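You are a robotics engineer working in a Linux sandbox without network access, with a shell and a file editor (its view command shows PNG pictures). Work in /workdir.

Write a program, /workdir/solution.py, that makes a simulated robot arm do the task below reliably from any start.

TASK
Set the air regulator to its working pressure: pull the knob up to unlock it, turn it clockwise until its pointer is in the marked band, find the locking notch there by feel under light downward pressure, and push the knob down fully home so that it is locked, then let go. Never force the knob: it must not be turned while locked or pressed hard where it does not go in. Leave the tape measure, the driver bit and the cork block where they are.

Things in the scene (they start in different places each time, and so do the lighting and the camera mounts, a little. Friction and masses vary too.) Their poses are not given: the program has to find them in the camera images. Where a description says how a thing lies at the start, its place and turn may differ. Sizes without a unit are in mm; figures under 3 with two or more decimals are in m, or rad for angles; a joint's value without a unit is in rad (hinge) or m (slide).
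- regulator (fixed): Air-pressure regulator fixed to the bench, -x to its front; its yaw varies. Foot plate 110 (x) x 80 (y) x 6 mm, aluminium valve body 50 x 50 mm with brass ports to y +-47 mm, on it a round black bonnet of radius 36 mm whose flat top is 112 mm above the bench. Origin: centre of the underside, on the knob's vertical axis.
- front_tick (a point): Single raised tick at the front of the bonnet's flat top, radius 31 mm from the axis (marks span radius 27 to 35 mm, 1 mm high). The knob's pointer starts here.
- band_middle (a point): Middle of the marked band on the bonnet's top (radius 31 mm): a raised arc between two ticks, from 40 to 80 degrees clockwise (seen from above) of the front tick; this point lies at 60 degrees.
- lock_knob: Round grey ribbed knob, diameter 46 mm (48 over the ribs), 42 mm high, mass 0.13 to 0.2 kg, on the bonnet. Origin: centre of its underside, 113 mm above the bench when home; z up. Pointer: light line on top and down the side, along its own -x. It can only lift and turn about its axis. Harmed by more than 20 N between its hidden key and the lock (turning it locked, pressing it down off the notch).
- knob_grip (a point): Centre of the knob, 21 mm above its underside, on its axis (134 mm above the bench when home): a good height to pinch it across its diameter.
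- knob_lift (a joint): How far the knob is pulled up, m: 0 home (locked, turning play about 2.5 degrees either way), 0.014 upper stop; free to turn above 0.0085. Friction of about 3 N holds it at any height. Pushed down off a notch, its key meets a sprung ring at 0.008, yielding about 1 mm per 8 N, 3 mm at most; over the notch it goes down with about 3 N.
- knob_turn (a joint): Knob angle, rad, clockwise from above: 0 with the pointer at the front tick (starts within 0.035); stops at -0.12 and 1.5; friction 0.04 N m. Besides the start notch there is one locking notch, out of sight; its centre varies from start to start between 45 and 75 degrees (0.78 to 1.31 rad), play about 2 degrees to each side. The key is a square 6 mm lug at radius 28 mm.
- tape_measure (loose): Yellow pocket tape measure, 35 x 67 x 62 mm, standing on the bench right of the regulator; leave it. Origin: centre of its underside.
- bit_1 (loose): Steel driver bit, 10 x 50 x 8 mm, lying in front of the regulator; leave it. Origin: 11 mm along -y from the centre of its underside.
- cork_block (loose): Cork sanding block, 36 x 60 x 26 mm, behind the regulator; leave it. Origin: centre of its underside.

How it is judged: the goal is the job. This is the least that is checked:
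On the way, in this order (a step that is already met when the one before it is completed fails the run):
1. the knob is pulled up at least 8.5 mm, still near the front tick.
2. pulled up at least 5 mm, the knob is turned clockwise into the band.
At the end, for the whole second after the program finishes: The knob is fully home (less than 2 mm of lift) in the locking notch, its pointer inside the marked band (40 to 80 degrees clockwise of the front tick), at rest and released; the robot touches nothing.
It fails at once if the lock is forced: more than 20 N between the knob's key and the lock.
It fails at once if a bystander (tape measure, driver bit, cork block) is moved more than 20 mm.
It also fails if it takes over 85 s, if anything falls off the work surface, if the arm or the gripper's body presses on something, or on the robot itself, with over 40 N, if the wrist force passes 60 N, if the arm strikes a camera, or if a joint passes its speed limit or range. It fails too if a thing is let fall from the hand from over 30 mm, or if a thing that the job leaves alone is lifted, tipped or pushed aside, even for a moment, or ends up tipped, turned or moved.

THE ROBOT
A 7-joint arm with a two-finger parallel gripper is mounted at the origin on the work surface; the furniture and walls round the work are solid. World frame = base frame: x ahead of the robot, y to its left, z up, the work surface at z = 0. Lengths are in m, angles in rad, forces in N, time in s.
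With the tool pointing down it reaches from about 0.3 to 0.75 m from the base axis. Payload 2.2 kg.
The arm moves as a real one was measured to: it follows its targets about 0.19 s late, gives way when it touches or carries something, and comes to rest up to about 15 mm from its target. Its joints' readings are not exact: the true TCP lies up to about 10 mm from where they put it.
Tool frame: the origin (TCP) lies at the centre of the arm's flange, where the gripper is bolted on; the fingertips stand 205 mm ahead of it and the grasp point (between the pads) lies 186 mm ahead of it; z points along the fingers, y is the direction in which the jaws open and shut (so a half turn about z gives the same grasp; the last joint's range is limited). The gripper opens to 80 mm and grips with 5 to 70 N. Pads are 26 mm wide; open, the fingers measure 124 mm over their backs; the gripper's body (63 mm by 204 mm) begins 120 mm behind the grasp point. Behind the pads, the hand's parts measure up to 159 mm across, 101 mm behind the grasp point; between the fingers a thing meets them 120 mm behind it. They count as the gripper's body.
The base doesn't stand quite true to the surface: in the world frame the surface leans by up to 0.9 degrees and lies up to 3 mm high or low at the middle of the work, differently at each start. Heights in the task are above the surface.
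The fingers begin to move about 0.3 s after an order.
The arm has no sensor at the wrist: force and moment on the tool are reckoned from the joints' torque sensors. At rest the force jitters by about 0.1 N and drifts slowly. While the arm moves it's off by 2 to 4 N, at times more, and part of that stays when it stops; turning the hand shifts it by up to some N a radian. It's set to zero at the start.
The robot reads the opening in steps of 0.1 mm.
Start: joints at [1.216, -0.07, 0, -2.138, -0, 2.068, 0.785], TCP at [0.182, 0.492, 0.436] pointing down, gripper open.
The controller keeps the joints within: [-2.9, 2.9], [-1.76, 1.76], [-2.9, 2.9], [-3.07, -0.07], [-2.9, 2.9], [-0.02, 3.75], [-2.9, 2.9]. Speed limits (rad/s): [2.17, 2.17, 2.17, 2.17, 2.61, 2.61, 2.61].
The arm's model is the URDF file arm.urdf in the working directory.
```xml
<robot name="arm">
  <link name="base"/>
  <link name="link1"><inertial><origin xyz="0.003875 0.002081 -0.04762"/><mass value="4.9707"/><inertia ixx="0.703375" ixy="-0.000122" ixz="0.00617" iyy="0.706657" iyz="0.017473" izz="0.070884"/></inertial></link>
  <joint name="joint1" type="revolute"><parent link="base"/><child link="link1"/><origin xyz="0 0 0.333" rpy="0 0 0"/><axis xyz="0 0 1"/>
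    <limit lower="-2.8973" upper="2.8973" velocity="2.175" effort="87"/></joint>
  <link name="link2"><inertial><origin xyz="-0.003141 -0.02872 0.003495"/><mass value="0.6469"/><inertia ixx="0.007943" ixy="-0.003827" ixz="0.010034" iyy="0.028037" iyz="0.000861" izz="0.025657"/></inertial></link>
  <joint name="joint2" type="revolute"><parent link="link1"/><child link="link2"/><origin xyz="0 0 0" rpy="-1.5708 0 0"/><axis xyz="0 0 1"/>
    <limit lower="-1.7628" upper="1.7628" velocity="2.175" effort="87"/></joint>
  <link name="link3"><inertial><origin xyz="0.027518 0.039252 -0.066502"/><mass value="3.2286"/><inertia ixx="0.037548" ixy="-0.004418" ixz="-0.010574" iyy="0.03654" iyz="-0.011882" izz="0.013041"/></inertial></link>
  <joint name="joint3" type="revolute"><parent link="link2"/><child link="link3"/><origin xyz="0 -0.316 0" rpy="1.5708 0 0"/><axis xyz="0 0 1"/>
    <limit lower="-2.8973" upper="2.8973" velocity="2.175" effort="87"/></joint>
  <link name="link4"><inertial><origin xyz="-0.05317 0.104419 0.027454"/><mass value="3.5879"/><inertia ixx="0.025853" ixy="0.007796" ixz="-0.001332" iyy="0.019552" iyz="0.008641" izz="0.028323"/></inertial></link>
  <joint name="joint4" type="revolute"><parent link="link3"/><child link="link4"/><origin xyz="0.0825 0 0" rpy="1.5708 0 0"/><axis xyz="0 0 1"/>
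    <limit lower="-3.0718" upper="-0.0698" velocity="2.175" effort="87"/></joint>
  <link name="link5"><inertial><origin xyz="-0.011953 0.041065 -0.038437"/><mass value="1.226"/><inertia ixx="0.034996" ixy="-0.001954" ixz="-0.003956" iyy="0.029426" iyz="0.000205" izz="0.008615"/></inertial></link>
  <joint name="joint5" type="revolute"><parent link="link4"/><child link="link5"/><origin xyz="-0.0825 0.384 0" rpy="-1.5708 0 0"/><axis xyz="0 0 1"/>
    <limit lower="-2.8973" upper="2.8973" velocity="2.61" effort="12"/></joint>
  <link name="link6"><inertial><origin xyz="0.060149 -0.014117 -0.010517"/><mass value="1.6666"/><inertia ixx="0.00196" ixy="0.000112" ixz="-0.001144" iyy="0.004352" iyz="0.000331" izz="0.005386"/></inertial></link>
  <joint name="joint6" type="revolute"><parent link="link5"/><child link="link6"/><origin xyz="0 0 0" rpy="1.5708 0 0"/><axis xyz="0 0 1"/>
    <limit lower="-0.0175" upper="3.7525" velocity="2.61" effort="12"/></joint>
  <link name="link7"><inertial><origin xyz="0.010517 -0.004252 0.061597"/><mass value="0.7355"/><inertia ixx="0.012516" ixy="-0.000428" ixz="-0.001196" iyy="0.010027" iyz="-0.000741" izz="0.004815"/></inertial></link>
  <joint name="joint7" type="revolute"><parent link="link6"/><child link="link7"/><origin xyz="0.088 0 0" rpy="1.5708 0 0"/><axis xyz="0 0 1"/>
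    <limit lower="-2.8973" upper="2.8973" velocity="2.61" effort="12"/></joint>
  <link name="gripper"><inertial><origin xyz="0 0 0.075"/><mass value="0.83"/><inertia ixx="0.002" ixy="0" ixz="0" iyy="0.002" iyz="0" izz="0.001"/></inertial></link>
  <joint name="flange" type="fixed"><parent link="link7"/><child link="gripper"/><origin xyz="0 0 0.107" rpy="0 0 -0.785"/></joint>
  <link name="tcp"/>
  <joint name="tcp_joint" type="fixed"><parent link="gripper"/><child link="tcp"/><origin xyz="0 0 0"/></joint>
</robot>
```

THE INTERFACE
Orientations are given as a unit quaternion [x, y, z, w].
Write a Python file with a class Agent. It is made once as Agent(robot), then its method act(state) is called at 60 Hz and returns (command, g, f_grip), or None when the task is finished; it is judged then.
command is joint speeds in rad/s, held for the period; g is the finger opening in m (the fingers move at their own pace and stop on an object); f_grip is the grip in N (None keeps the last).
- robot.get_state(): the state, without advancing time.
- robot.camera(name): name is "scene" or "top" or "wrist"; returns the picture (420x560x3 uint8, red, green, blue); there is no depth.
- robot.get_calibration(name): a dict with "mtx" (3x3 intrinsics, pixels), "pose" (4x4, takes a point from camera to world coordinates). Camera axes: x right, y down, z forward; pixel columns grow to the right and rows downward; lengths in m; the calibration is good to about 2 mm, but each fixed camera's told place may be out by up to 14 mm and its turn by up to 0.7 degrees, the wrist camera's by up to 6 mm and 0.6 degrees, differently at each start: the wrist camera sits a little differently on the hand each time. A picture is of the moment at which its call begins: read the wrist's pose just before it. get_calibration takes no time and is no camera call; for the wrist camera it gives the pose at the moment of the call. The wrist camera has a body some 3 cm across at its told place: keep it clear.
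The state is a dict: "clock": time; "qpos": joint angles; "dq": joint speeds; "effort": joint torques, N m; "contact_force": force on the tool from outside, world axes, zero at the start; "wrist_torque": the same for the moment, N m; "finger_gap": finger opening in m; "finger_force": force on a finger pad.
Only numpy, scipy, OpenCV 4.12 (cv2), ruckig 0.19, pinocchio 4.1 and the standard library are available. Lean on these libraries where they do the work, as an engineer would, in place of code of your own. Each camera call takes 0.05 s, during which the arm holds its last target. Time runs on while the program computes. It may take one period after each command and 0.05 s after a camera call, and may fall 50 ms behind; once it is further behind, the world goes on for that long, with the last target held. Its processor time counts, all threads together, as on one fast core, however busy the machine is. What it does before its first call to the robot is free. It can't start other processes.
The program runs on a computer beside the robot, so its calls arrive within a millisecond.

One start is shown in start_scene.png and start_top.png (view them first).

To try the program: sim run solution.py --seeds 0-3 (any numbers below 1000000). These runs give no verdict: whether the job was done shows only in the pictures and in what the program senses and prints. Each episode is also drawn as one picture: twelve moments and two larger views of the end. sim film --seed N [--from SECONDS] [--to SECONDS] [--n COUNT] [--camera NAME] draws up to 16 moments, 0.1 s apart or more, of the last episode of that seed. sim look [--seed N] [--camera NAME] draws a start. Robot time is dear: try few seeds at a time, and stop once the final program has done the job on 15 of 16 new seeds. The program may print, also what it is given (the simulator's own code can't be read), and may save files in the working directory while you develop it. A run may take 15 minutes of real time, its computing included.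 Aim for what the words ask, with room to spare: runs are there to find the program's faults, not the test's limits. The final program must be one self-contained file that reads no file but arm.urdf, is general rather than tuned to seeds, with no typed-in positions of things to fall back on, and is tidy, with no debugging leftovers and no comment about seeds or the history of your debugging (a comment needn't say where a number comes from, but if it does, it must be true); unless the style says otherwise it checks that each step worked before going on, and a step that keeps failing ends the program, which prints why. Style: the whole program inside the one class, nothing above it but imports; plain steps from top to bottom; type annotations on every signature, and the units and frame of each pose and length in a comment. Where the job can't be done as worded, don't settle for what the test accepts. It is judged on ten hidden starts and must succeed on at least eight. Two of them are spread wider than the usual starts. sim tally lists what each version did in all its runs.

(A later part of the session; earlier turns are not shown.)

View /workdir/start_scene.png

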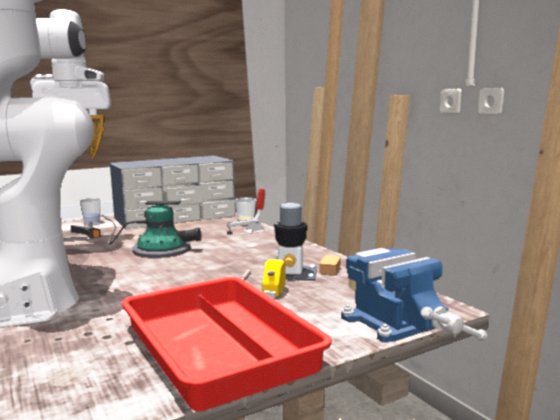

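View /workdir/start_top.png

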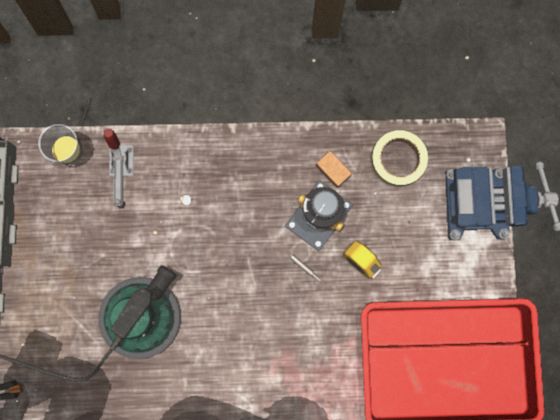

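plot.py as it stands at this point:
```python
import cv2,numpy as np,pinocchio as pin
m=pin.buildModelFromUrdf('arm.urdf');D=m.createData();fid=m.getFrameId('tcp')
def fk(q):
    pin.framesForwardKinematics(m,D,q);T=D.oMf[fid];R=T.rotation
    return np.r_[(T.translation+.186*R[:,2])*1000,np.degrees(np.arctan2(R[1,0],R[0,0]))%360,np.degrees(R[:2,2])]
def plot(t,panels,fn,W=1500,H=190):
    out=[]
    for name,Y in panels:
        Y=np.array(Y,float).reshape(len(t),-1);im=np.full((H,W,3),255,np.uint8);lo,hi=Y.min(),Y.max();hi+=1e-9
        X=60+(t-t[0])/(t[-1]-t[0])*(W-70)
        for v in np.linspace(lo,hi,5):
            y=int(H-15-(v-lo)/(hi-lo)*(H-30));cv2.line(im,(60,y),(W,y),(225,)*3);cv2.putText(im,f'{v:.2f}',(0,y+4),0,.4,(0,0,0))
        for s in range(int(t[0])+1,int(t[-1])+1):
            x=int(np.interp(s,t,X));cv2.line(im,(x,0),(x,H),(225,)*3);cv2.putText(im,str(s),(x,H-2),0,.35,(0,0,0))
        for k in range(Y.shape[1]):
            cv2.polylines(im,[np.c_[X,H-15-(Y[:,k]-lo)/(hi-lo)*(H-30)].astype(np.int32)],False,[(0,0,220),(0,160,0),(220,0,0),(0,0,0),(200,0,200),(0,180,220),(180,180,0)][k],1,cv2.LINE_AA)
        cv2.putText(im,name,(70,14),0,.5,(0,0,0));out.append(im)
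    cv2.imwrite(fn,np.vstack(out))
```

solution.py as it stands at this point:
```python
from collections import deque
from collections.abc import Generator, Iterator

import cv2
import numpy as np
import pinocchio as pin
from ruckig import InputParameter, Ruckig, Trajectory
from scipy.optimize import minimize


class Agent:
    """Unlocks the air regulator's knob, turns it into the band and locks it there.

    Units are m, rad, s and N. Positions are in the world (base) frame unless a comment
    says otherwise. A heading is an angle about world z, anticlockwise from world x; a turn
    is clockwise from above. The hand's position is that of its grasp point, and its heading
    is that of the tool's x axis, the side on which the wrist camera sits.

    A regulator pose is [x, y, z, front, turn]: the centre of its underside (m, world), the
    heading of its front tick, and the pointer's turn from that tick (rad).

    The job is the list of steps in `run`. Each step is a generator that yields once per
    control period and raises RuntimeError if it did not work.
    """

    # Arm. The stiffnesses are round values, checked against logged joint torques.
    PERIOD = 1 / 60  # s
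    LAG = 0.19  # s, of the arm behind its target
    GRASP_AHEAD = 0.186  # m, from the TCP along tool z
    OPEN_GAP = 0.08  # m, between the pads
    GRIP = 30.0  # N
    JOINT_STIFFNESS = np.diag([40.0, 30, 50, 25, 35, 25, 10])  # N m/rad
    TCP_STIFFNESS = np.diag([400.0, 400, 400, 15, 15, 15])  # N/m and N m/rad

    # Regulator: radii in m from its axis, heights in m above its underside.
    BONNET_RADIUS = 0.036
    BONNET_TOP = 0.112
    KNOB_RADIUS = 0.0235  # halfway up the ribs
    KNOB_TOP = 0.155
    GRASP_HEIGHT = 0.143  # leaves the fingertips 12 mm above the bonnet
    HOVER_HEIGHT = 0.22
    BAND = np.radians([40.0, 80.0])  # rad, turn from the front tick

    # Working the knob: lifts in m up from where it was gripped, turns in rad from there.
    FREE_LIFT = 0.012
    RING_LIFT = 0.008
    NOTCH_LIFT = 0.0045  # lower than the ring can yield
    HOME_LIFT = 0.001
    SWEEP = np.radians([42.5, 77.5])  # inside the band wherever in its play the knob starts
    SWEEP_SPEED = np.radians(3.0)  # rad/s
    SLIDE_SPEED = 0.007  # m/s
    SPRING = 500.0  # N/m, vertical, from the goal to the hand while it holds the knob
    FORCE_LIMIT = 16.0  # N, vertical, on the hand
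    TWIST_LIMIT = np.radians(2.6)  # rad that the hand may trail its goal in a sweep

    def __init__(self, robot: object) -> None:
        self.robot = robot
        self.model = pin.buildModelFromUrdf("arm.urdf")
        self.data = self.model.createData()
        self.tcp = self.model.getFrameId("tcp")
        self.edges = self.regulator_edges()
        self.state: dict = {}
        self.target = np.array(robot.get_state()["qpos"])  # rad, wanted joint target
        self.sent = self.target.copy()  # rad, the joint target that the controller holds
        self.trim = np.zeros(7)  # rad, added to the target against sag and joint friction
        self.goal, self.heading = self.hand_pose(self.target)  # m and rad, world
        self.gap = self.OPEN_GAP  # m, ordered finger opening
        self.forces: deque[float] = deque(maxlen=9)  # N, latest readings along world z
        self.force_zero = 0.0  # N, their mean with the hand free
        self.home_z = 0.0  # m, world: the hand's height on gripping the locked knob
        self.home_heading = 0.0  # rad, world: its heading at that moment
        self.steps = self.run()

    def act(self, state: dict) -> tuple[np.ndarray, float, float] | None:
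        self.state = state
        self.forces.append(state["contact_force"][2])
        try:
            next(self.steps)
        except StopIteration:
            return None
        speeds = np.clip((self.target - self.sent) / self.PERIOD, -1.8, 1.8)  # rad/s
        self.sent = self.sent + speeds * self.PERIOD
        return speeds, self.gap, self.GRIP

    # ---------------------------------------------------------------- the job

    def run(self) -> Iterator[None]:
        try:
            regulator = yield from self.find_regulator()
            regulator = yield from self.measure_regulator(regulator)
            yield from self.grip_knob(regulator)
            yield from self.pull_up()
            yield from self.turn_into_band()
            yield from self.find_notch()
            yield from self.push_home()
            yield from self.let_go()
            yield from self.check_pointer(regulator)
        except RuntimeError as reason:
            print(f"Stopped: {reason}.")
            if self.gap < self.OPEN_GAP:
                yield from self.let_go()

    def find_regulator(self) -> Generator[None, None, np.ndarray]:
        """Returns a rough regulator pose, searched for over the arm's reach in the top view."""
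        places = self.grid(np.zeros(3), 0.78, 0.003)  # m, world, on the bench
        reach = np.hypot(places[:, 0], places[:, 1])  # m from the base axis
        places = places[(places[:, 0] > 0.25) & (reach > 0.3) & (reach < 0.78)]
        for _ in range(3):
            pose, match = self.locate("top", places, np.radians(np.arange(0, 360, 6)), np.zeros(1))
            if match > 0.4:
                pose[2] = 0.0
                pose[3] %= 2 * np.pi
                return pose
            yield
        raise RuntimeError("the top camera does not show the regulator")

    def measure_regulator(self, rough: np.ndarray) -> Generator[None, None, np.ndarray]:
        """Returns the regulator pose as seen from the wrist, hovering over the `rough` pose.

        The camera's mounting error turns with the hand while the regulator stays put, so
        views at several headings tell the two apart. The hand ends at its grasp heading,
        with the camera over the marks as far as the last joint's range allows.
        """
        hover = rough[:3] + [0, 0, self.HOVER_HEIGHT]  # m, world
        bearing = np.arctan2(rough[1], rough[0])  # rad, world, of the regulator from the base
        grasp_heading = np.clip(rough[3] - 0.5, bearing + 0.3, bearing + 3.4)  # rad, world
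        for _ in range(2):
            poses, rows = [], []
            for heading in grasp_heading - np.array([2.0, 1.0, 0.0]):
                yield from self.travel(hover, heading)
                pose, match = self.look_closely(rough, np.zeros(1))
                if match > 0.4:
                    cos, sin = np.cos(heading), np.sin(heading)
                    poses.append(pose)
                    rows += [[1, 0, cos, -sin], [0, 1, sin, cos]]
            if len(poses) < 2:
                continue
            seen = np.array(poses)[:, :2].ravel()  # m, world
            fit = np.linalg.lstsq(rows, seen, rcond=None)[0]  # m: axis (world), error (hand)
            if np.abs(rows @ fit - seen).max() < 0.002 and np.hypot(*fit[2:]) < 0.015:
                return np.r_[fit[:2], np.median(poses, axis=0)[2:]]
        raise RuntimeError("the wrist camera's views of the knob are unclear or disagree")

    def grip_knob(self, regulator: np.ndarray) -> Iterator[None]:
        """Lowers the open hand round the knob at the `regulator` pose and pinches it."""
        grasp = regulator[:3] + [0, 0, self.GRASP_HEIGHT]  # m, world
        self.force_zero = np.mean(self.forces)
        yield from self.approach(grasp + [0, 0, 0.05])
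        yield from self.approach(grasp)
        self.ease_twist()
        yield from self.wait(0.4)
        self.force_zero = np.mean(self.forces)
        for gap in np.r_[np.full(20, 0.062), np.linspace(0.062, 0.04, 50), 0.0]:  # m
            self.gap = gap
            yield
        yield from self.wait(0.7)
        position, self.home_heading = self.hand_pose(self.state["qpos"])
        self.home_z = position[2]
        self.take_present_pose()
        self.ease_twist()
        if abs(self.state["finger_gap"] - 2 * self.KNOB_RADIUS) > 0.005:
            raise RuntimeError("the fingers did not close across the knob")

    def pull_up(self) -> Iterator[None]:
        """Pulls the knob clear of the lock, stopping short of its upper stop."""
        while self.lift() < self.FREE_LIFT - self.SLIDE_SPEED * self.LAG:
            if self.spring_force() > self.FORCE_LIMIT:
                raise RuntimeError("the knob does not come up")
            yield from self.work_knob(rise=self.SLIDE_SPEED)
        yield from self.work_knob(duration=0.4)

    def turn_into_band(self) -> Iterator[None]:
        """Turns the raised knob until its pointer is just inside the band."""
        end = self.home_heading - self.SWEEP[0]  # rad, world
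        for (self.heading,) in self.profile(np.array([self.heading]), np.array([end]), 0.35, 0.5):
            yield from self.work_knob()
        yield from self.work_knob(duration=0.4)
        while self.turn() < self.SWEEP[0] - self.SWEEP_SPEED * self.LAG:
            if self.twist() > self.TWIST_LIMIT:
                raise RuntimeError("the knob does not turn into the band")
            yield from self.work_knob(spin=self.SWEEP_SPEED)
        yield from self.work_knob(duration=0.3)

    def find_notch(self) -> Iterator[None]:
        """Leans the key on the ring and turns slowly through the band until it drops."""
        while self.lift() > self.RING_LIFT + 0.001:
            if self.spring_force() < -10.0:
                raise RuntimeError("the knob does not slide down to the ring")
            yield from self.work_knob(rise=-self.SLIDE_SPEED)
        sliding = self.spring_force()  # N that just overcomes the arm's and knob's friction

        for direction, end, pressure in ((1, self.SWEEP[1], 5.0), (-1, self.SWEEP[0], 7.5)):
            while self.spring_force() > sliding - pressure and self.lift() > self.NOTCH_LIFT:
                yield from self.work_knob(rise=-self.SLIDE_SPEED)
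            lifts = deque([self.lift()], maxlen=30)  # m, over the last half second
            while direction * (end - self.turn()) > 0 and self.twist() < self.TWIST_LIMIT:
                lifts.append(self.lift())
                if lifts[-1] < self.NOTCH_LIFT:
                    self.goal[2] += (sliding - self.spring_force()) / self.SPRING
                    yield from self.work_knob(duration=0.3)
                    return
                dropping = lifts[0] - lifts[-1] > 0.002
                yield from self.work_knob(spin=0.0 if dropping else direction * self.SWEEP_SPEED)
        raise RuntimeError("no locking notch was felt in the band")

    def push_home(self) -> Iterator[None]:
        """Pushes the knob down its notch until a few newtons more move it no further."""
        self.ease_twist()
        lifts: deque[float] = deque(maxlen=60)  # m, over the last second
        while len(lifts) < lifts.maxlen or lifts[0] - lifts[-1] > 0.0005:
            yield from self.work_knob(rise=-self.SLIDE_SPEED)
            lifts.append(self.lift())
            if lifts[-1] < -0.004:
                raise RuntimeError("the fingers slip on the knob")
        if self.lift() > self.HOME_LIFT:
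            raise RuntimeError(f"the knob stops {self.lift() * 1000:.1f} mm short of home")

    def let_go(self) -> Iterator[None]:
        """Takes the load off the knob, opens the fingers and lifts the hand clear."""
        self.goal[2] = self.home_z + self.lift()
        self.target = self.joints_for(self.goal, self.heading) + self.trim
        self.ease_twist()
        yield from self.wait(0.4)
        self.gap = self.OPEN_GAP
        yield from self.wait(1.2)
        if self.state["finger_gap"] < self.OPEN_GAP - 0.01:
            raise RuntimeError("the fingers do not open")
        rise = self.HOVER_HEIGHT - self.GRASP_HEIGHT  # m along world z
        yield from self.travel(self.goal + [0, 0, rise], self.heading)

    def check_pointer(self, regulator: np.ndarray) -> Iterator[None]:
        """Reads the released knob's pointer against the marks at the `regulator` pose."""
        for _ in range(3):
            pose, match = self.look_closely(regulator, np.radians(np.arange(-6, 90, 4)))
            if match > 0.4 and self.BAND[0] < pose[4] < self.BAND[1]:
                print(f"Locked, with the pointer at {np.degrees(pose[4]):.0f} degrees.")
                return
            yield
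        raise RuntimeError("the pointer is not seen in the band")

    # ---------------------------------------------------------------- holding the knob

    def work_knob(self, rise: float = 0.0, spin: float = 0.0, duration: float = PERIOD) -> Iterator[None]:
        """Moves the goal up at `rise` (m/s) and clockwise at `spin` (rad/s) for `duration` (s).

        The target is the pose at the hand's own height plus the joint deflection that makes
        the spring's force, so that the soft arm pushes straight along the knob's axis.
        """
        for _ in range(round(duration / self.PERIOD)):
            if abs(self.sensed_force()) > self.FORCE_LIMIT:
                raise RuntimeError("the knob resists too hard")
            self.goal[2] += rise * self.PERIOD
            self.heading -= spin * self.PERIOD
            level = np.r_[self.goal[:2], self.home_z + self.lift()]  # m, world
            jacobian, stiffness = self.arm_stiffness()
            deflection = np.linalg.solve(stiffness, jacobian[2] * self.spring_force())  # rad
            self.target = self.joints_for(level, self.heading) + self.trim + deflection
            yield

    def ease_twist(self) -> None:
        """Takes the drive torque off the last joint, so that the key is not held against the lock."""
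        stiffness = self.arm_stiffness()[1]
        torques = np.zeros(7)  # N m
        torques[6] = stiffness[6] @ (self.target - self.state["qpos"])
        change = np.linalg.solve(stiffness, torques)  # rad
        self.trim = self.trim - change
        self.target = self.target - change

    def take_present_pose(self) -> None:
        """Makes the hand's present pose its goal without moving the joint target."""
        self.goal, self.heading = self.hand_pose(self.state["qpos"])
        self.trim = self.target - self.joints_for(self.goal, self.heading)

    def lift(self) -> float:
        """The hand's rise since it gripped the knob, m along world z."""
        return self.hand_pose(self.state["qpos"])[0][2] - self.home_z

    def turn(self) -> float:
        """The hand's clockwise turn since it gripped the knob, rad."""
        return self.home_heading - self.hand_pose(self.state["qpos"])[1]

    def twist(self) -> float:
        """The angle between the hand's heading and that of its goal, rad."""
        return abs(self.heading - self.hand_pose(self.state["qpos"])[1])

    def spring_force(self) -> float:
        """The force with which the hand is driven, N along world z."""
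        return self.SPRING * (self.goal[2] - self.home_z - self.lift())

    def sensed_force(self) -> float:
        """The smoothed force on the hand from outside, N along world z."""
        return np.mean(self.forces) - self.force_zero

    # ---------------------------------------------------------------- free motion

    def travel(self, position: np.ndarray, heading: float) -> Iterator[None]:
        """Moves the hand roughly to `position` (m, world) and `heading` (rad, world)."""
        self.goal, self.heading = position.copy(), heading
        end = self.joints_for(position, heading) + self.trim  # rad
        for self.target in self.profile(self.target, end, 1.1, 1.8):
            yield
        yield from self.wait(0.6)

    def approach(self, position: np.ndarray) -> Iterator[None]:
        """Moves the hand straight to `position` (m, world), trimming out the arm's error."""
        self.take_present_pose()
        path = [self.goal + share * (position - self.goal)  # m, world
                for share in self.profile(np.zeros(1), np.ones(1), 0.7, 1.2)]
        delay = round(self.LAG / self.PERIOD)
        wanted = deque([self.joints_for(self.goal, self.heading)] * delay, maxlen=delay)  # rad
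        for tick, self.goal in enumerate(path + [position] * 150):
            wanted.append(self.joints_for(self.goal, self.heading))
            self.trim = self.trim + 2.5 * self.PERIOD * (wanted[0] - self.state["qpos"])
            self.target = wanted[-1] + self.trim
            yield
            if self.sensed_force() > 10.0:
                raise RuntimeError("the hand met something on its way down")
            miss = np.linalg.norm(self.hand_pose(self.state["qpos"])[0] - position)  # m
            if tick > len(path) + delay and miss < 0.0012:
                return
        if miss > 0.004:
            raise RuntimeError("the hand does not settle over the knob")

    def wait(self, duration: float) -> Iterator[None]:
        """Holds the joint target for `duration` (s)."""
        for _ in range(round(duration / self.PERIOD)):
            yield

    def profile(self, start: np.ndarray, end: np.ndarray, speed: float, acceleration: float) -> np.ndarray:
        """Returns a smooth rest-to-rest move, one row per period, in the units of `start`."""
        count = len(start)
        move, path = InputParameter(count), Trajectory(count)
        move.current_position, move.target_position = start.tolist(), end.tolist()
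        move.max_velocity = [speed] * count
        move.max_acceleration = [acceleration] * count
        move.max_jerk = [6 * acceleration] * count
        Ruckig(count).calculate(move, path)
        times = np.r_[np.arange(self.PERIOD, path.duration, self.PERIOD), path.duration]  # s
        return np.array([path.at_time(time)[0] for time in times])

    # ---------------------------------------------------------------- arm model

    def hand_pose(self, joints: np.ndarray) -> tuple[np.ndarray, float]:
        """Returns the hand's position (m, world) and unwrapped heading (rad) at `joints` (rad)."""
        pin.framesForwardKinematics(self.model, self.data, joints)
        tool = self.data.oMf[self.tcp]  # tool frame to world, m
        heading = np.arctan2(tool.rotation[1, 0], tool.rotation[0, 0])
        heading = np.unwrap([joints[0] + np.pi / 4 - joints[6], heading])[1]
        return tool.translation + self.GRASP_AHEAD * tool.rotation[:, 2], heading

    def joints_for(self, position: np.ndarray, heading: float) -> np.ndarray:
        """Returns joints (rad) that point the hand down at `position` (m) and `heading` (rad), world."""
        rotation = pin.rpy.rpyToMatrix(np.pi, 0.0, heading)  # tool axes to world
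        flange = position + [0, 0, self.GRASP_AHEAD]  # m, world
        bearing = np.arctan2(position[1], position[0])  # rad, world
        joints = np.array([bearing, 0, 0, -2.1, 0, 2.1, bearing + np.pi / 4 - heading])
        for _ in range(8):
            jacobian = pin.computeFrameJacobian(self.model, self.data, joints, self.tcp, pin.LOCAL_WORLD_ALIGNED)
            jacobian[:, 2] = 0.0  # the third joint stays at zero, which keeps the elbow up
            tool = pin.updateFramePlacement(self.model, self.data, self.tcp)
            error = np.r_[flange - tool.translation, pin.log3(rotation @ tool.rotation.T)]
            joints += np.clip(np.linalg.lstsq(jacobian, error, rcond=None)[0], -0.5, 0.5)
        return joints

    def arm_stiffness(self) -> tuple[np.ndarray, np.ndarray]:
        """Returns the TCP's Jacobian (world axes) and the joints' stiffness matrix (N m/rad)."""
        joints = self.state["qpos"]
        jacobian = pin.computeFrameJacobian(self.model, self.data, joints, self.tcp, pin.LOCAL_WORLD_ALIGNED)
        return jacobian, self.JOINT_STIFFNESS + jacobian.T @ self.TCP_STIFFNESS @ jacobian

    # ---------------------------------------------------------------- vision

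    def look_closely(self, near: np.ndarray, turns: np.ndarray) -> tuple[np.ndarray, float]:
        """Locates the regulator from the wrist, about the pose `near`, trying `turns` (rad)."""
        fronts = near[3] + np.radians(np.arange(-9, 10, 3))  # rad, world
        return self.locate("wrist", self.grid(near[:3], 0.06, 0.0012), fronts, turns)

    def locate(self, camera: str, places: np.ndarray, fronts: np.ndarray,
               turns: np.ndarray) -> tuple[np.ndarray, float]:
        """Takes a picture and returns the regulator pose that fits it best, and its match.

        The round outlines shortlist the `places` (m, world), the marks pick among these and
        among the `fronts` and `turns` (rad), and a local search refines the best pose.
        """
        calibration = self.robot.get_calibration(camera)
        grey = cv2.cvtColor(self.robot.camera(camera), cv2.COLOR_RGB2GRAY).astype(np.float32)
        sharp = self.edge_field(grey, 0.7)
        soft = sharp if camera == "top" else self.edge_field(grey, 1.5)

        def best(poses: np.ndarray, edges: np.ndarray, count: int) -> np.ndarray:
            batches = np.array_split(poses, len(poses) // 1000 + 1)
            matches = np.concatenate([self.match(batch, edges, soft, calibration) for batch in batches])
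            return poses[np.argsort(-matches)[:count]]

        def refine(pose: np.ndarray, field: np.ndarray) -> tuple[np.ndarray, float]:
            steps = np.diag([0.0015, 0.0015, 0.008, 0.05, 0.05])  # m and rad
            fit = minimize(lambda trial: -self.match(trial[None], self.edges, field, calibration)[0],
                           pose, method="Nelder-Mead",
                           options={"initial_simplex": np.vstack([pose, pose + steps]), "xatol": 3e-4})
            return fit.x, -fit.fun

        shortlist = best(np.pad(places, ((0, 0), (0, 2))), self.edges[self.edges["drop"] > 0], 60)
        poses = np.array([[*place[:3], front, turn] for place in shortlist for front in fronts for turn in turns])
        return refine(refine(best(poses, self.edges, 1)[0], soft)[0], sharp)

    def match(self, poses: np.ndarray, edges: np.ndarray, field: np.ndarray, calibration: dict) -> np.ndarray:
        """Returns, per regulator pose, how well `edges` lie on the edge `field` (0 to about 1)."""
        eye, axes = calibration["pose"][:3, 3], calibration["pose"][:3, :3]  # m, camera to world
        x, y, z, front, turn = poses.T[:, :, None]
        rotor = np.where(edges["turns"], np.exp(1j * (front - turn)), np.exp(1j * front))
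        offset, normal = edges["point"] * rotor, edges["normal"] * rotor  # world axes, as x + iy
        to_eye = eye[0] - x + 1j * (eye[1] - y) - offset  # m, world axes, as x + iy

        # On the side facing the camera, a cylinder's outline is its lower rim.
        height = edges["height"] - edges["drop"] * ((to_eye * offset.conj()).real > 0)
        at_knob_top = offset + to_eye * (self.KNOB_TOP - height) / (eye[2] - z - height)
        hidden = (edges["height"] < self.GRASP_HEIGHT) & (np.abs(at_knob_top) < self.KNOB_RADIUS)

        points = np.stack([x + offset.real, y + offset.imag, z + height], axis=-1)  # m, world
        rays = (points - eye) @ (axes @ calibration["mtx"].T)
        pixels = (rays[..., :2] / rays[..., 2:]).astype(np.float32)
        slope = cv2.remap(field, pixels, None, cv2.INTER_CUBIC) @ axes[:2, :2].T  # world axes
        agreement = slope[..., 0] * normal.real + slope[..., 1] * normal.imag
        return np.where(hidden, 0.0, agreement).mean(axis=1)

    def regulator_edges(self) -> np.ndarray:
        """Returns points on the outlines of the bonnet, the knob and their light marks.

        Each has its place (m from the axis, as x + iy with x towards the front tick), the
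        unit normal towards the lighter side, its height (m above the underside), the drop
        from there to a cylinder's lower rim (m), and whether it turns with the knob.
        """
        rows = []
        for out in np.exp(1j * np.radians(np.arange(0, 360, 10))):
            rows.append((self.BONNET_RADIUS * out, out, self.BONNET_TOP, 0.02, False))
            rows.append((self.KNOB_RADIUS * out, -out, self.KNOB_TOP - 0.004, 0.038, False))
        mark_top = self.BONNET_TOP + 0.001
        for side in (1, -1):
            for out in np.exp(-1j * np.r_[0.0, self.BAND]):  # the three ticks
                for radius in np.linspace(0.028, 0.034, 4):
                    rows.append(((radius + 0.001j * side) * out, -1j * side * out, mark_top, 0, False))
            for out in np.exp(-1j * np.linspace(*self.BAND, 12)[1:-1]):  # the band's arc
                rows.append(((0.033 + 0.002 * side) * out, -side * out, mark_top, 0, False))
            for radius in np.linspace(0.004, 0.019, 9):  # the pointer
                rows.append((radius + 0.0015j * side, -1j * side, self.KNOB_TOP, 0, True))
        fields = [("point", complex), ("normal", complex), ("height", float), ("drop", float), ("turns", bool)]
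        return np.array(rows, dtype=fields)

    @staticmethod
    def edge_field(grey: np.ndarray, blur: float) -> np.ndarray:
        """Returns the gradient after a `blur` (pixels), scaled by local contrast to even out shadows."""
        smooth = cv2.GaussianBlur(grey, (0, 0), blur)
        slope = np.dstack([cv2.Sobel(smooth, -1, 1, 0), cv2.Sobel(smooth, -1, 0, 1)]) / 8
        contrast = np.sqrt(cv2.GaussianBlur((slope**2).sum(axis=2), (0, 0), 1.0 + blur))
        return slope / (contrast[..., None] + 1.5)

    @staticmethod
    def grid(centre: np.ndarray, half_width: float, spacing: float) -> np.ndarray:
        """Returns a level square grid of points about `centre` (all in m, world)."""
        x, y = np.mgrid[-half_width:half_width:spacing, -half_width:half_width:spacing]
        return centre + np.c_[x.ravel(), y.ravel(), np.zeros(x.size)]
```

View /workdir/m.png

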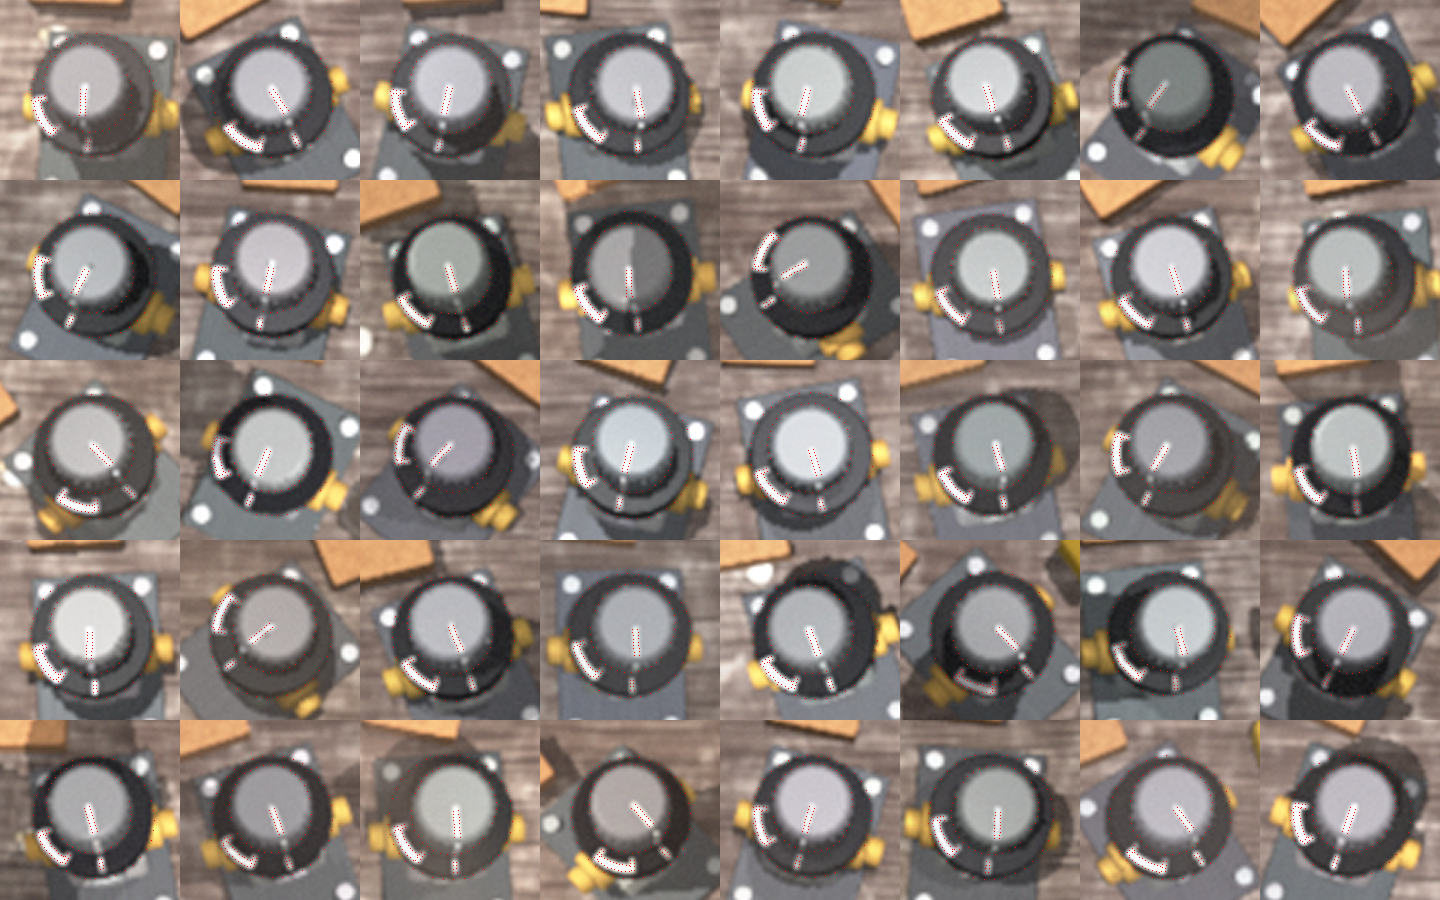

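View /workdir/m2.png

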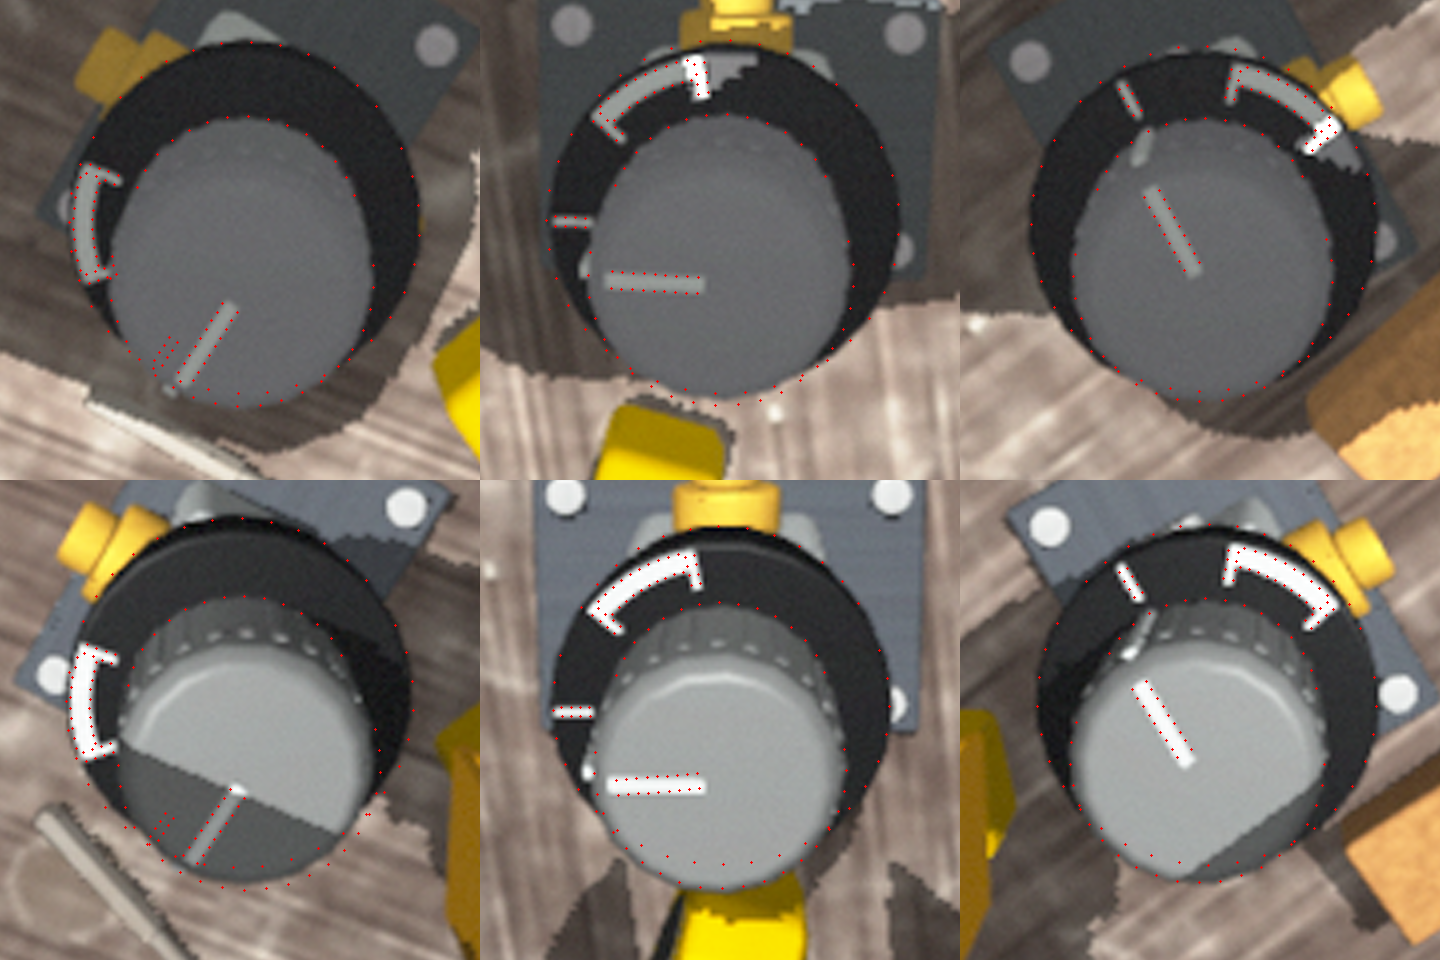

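```bash
cd /workdir; sed -i 's/match > 0.4/match > 0.5/' solution.py
cat > wrap.txt <<'E'

import pickle
Base=Agent
class Spy:
    def __init__(s,r): s.r=r; s.pics=[]
    def get_state(s): return s.r.get_state()
    def get_calibration(s,n): return s.r.get_calibration(n)
    def camera(s,n):
        c=s.r.get_calibration(n); i=s.r.camera(n); s.pics.append([n,c,i]); return i
class Agent(Base):
    def __init__(s,r):
        super().__init__(Spy(r)); s.log=[]; s.ph=None
    def locate(s,*a):
        p,m=super().locate(*a); s.robot.pics[-1].append(p.copy()); print('  ',a[0],np.round(p*[1000,1000,1000,57.3,57.3],1).tolist(),round(m,2)); return p,m
    def act(s,st):
        o=super().act(st)
        if o is None:
            n=int(s.robot.pics[0][3][0]*1e4); print('log',n)
            pickle.dump(dict(log=s.log,pics=s.robot.pics),open(f'/workdir/d/r_{n}.pk','wb')); return None
        ph=s.steps.gi_yieldfrom.__name__
        if ph!=s.ph and s.home_z: print(f"{st['clock']:.1f} {ph} lift {s.lift()*1e3:.1f} turn {np.degrees(s.turn()):.1f} spring {s.spring_force():.1f} F {s.sensed_force():.1f} gap {st['finger_gap']*1e3:.1f}")
        s.ph=ph
        s.log.append((st,s.sent,ph,s.goal.copy(),s.heading,s.lift(),s.turn(),s.spring_force(),s.sensed_force())); return o
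E
cat > pl.py <<'E'
import pickle,sys
from plot import *
L=pickle.load(open(f'd/r_{sys.argv[1]}.pk','rb'))['log'];L=[l for l in L if l[2] not in('find_regulator','measure_regulator')][:-90]
if len(sys.argv)>3: L=[l for l in L if float(sys.argv[3])<l[0]['clock']<float(sys.argv[4])]
G=lambda k:np.array([l[0][k] for l in L]);C=lambda k:np.array([l[k] for l in L]);t=G('clock');P=np.array([fk(a) for a in G('qpos')])
plot(t,[('lift',np.clip(C(5)*1e3,-5,16)),('xy err',(P[:,:2]-C(3)[:,:2]*1e3)),('yaw err,tilt',np.clip(np.c_[P[:,3]-np.degrees(C(4)),P[:,4:]],-3,3)),('spring,sensed',np.clip(np.c_[-C(7),C(8)],-20,20)),('Fxy',G('contact_force')[:,:2]),('Mz,eff7',np.c_[G('wrist_torque')[:,2],G('effort')[:,6]]),('turn,gap,ff',np.c_[np.clip(np.degrees(C(6)),-5,90),G('finger_gap')*1e3,G('finger_force')])],sys.argv[2])
E
cat solution.py wrap.txt > dbg.py; sim run dbg.py --seeds 2-3
```

```text
seed 2: ran (46.56 s, 0.66 s of it while the program computed)
  peaks (forces smoothed over 0.04 s; joint_speed as a share of its limit): {'wrist_N': 11.56, 'joint_speed': 0.52}
  printed:
       top [548.8, -85.9, -23.9, 172.6, -2.4] 0.91
       wrist [532.0, -101.5, 0.4, 171.7, 2.4] 0.75
       wrist [537.5, -104.6, -8.2, 174.0, -4.2] 1.02
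       wrist [543.0, -100.7, -8.6, 173.0, -2.7] 0.97
    14.9 pull_up lift 0.0 turn 0.0 spring 0.1 F -0.8 gap 43.4
    19.9 turn_into_band lift 12.4 turn 0.0 spring 10.0 F -5.7 gap 43.4
    23.9 find_notch lift 12.5 turn 42.5 spring 9.9 F -3.7 gap 43.4
    39.7 push_home lift 1.7 turn 71.5 spring -1.4 F 0.7 gap 43.4
    41.9 let_go lift -0.4 turn 71.5 spring 0.0 F 5.0 gap 43.4
       wrist [535.2, -103.7, -8.5, 174.0, 67.5] 0.99
    Locked, with the pointer at 67 degrees.
    log 5487
seed 3: ran (41.62 s, 0.6 s of it while the program computed)
  peaks (forces smoothed over 0.04 s; joint_speed as a share of its limit): {'wrist_N': 7.72, 'joint_speed': 0.52}
  printed:
       top [464.6, 1.9, -4.5, 171.3, 4.3] 0.63
       wrist [466.3, 4.6, -3.3, 171.4, -0.5] 0.95
       wrist [467.9, 3.2, -0.9, 170.9, 1.1] 0.91
       wrist [470.7, 3.3, -6.4, 171.7, 0.0] 1.0
    16.1 pull_up lift 0.0 turn 0.0 spring 0.1 F -0.2 gap 43.3
    21.4 turn_into_band lift 12.6 turn 0.0 spring 11.0 F -3.8 gap 43.3
    25.4 find_notch lift 12.6 turn 42.4 spring 11.0 F -3.5 gap 43.3
    34.9 push_home lift 2.0 turn 51.5 spring -1.4 F 2.7 gap 43.3
    36.9 let_go lift -0.2 turn 51.5 spring 0.0 F 7.4 gap 43.3
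       wrist [467.9, 3.6, 0.8, 170.7, 50.1] 0.87
    Locked, with the pointer at 50 degrees.
    log 4645
seed 2 drawn, picture: /workdir/pics/film_8_2.png
seed 3 drawn, picture: /workdir/pics/film_8_3.png
2 run
```

```bash
cd /workdir; python pl.py 5487 m.png; python pl.py 4645 m2.png
```

View /workdir/m.png

View /workdir/m2.png

View /workdir/pics/film_8_2.png

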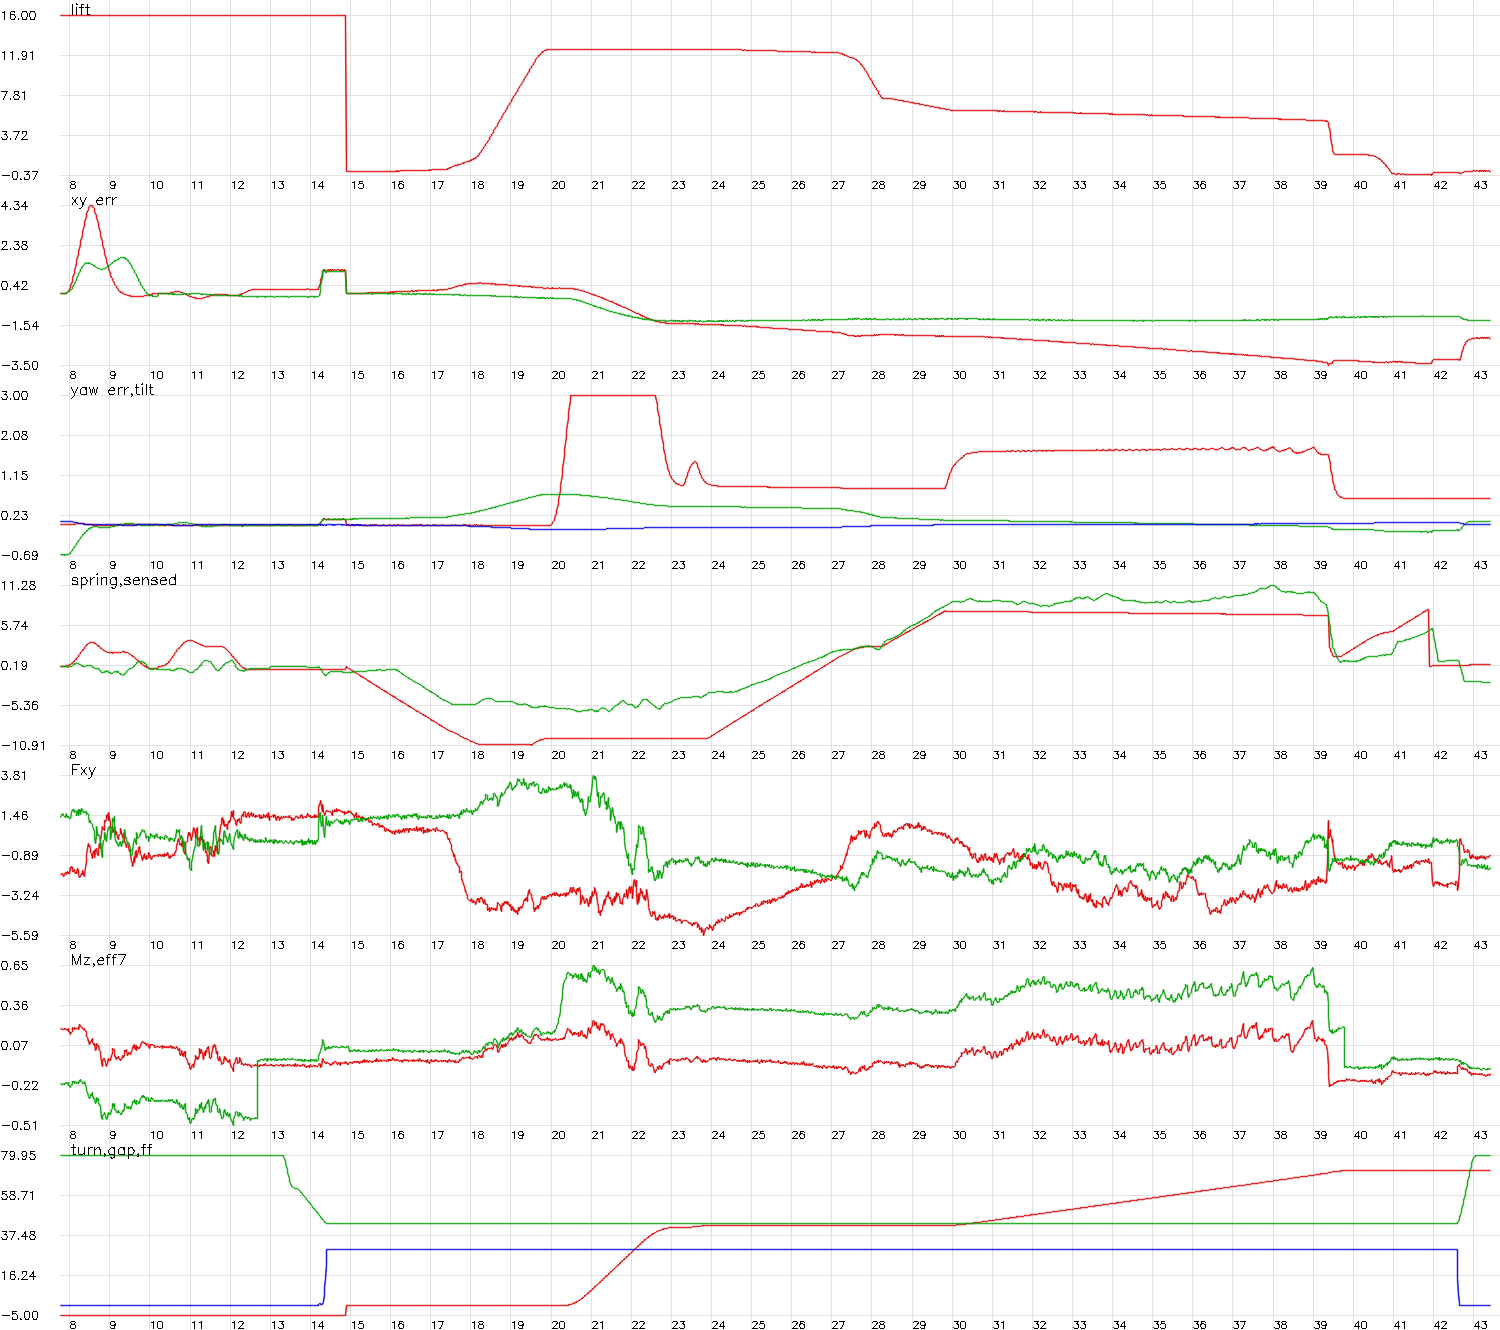

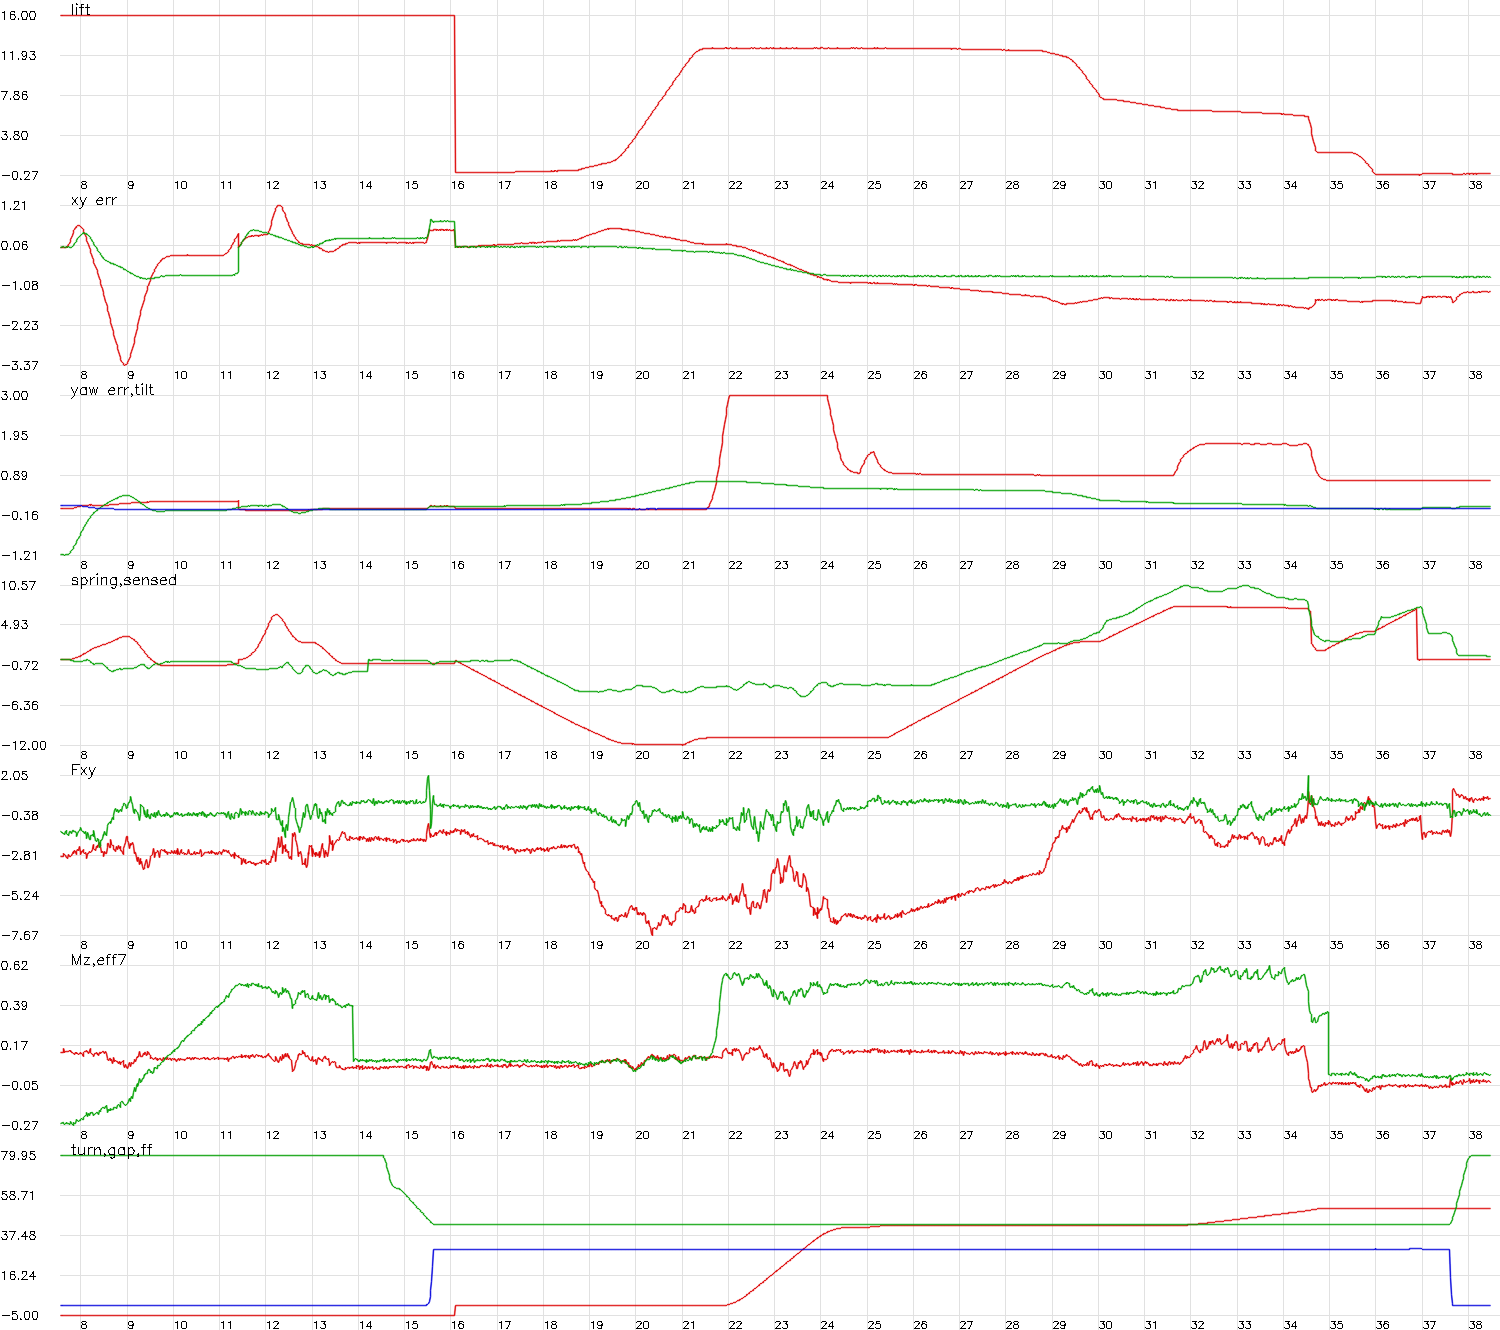

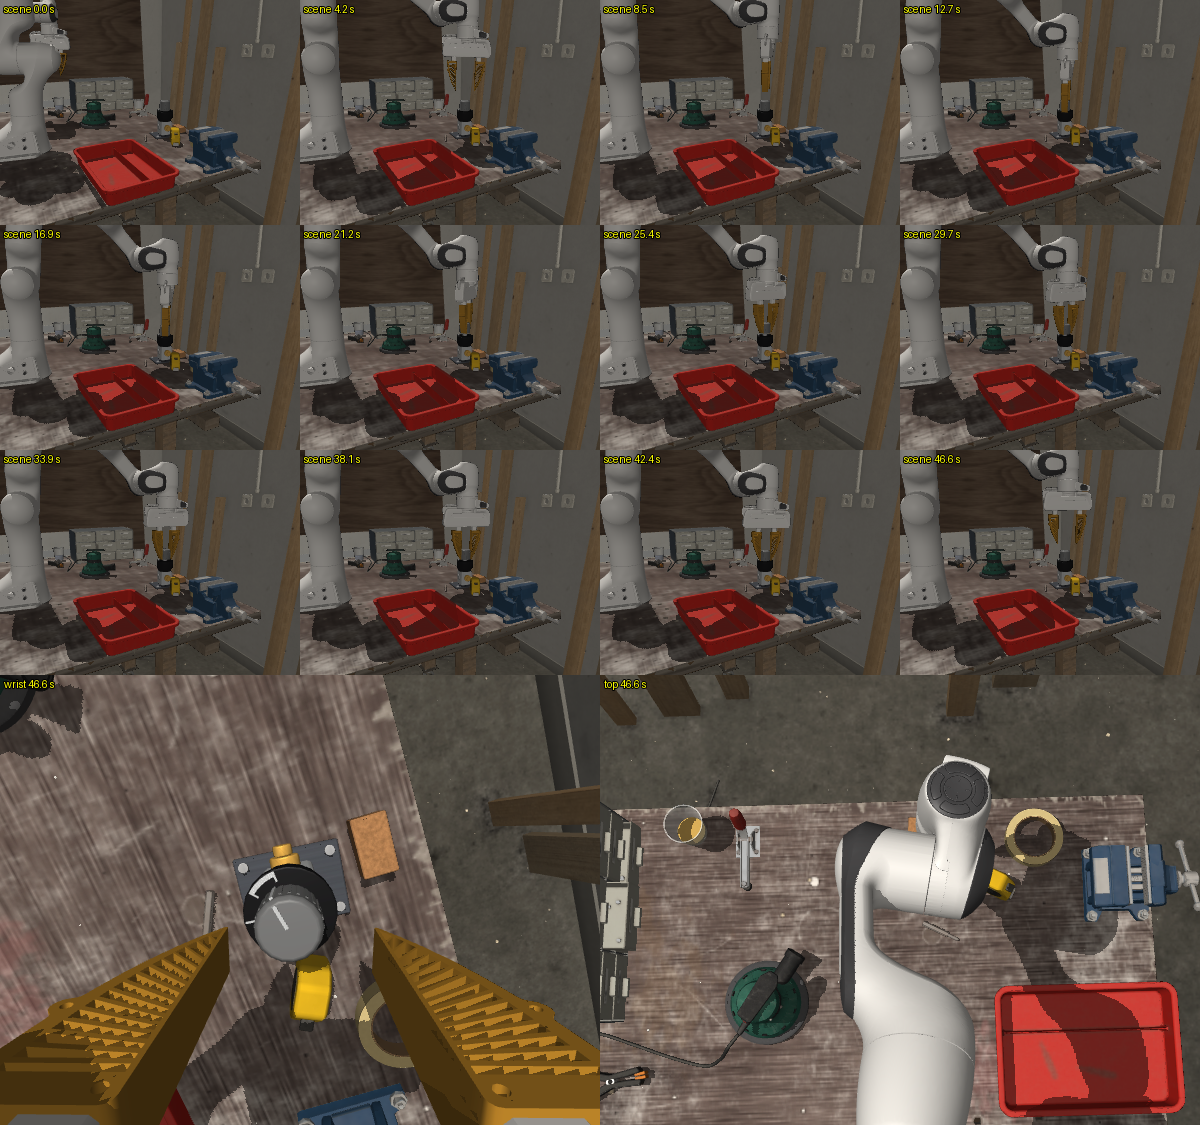

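```bash
cd /workdir; sim film --seed 2 --from 30 --to 39 --n 2 --camera wrist;  sim film --seed 2 --from 15 --to 42 --n 2 --camera wrist; python -c "
import cv2,glob,os
for f in sorted(glob.glob('pics/*'),key=os.path.getmtime)[-2:]: print(f,cv2.imread(f).shape)"
```

```text
picture: /workdir/pics/part_0_2.png
picture: /workdir/pics/part_1_2.png
pics/part_0_2.png (450, 1200, 3)
pics/part_1_2.png (450, 1200, 3)
```

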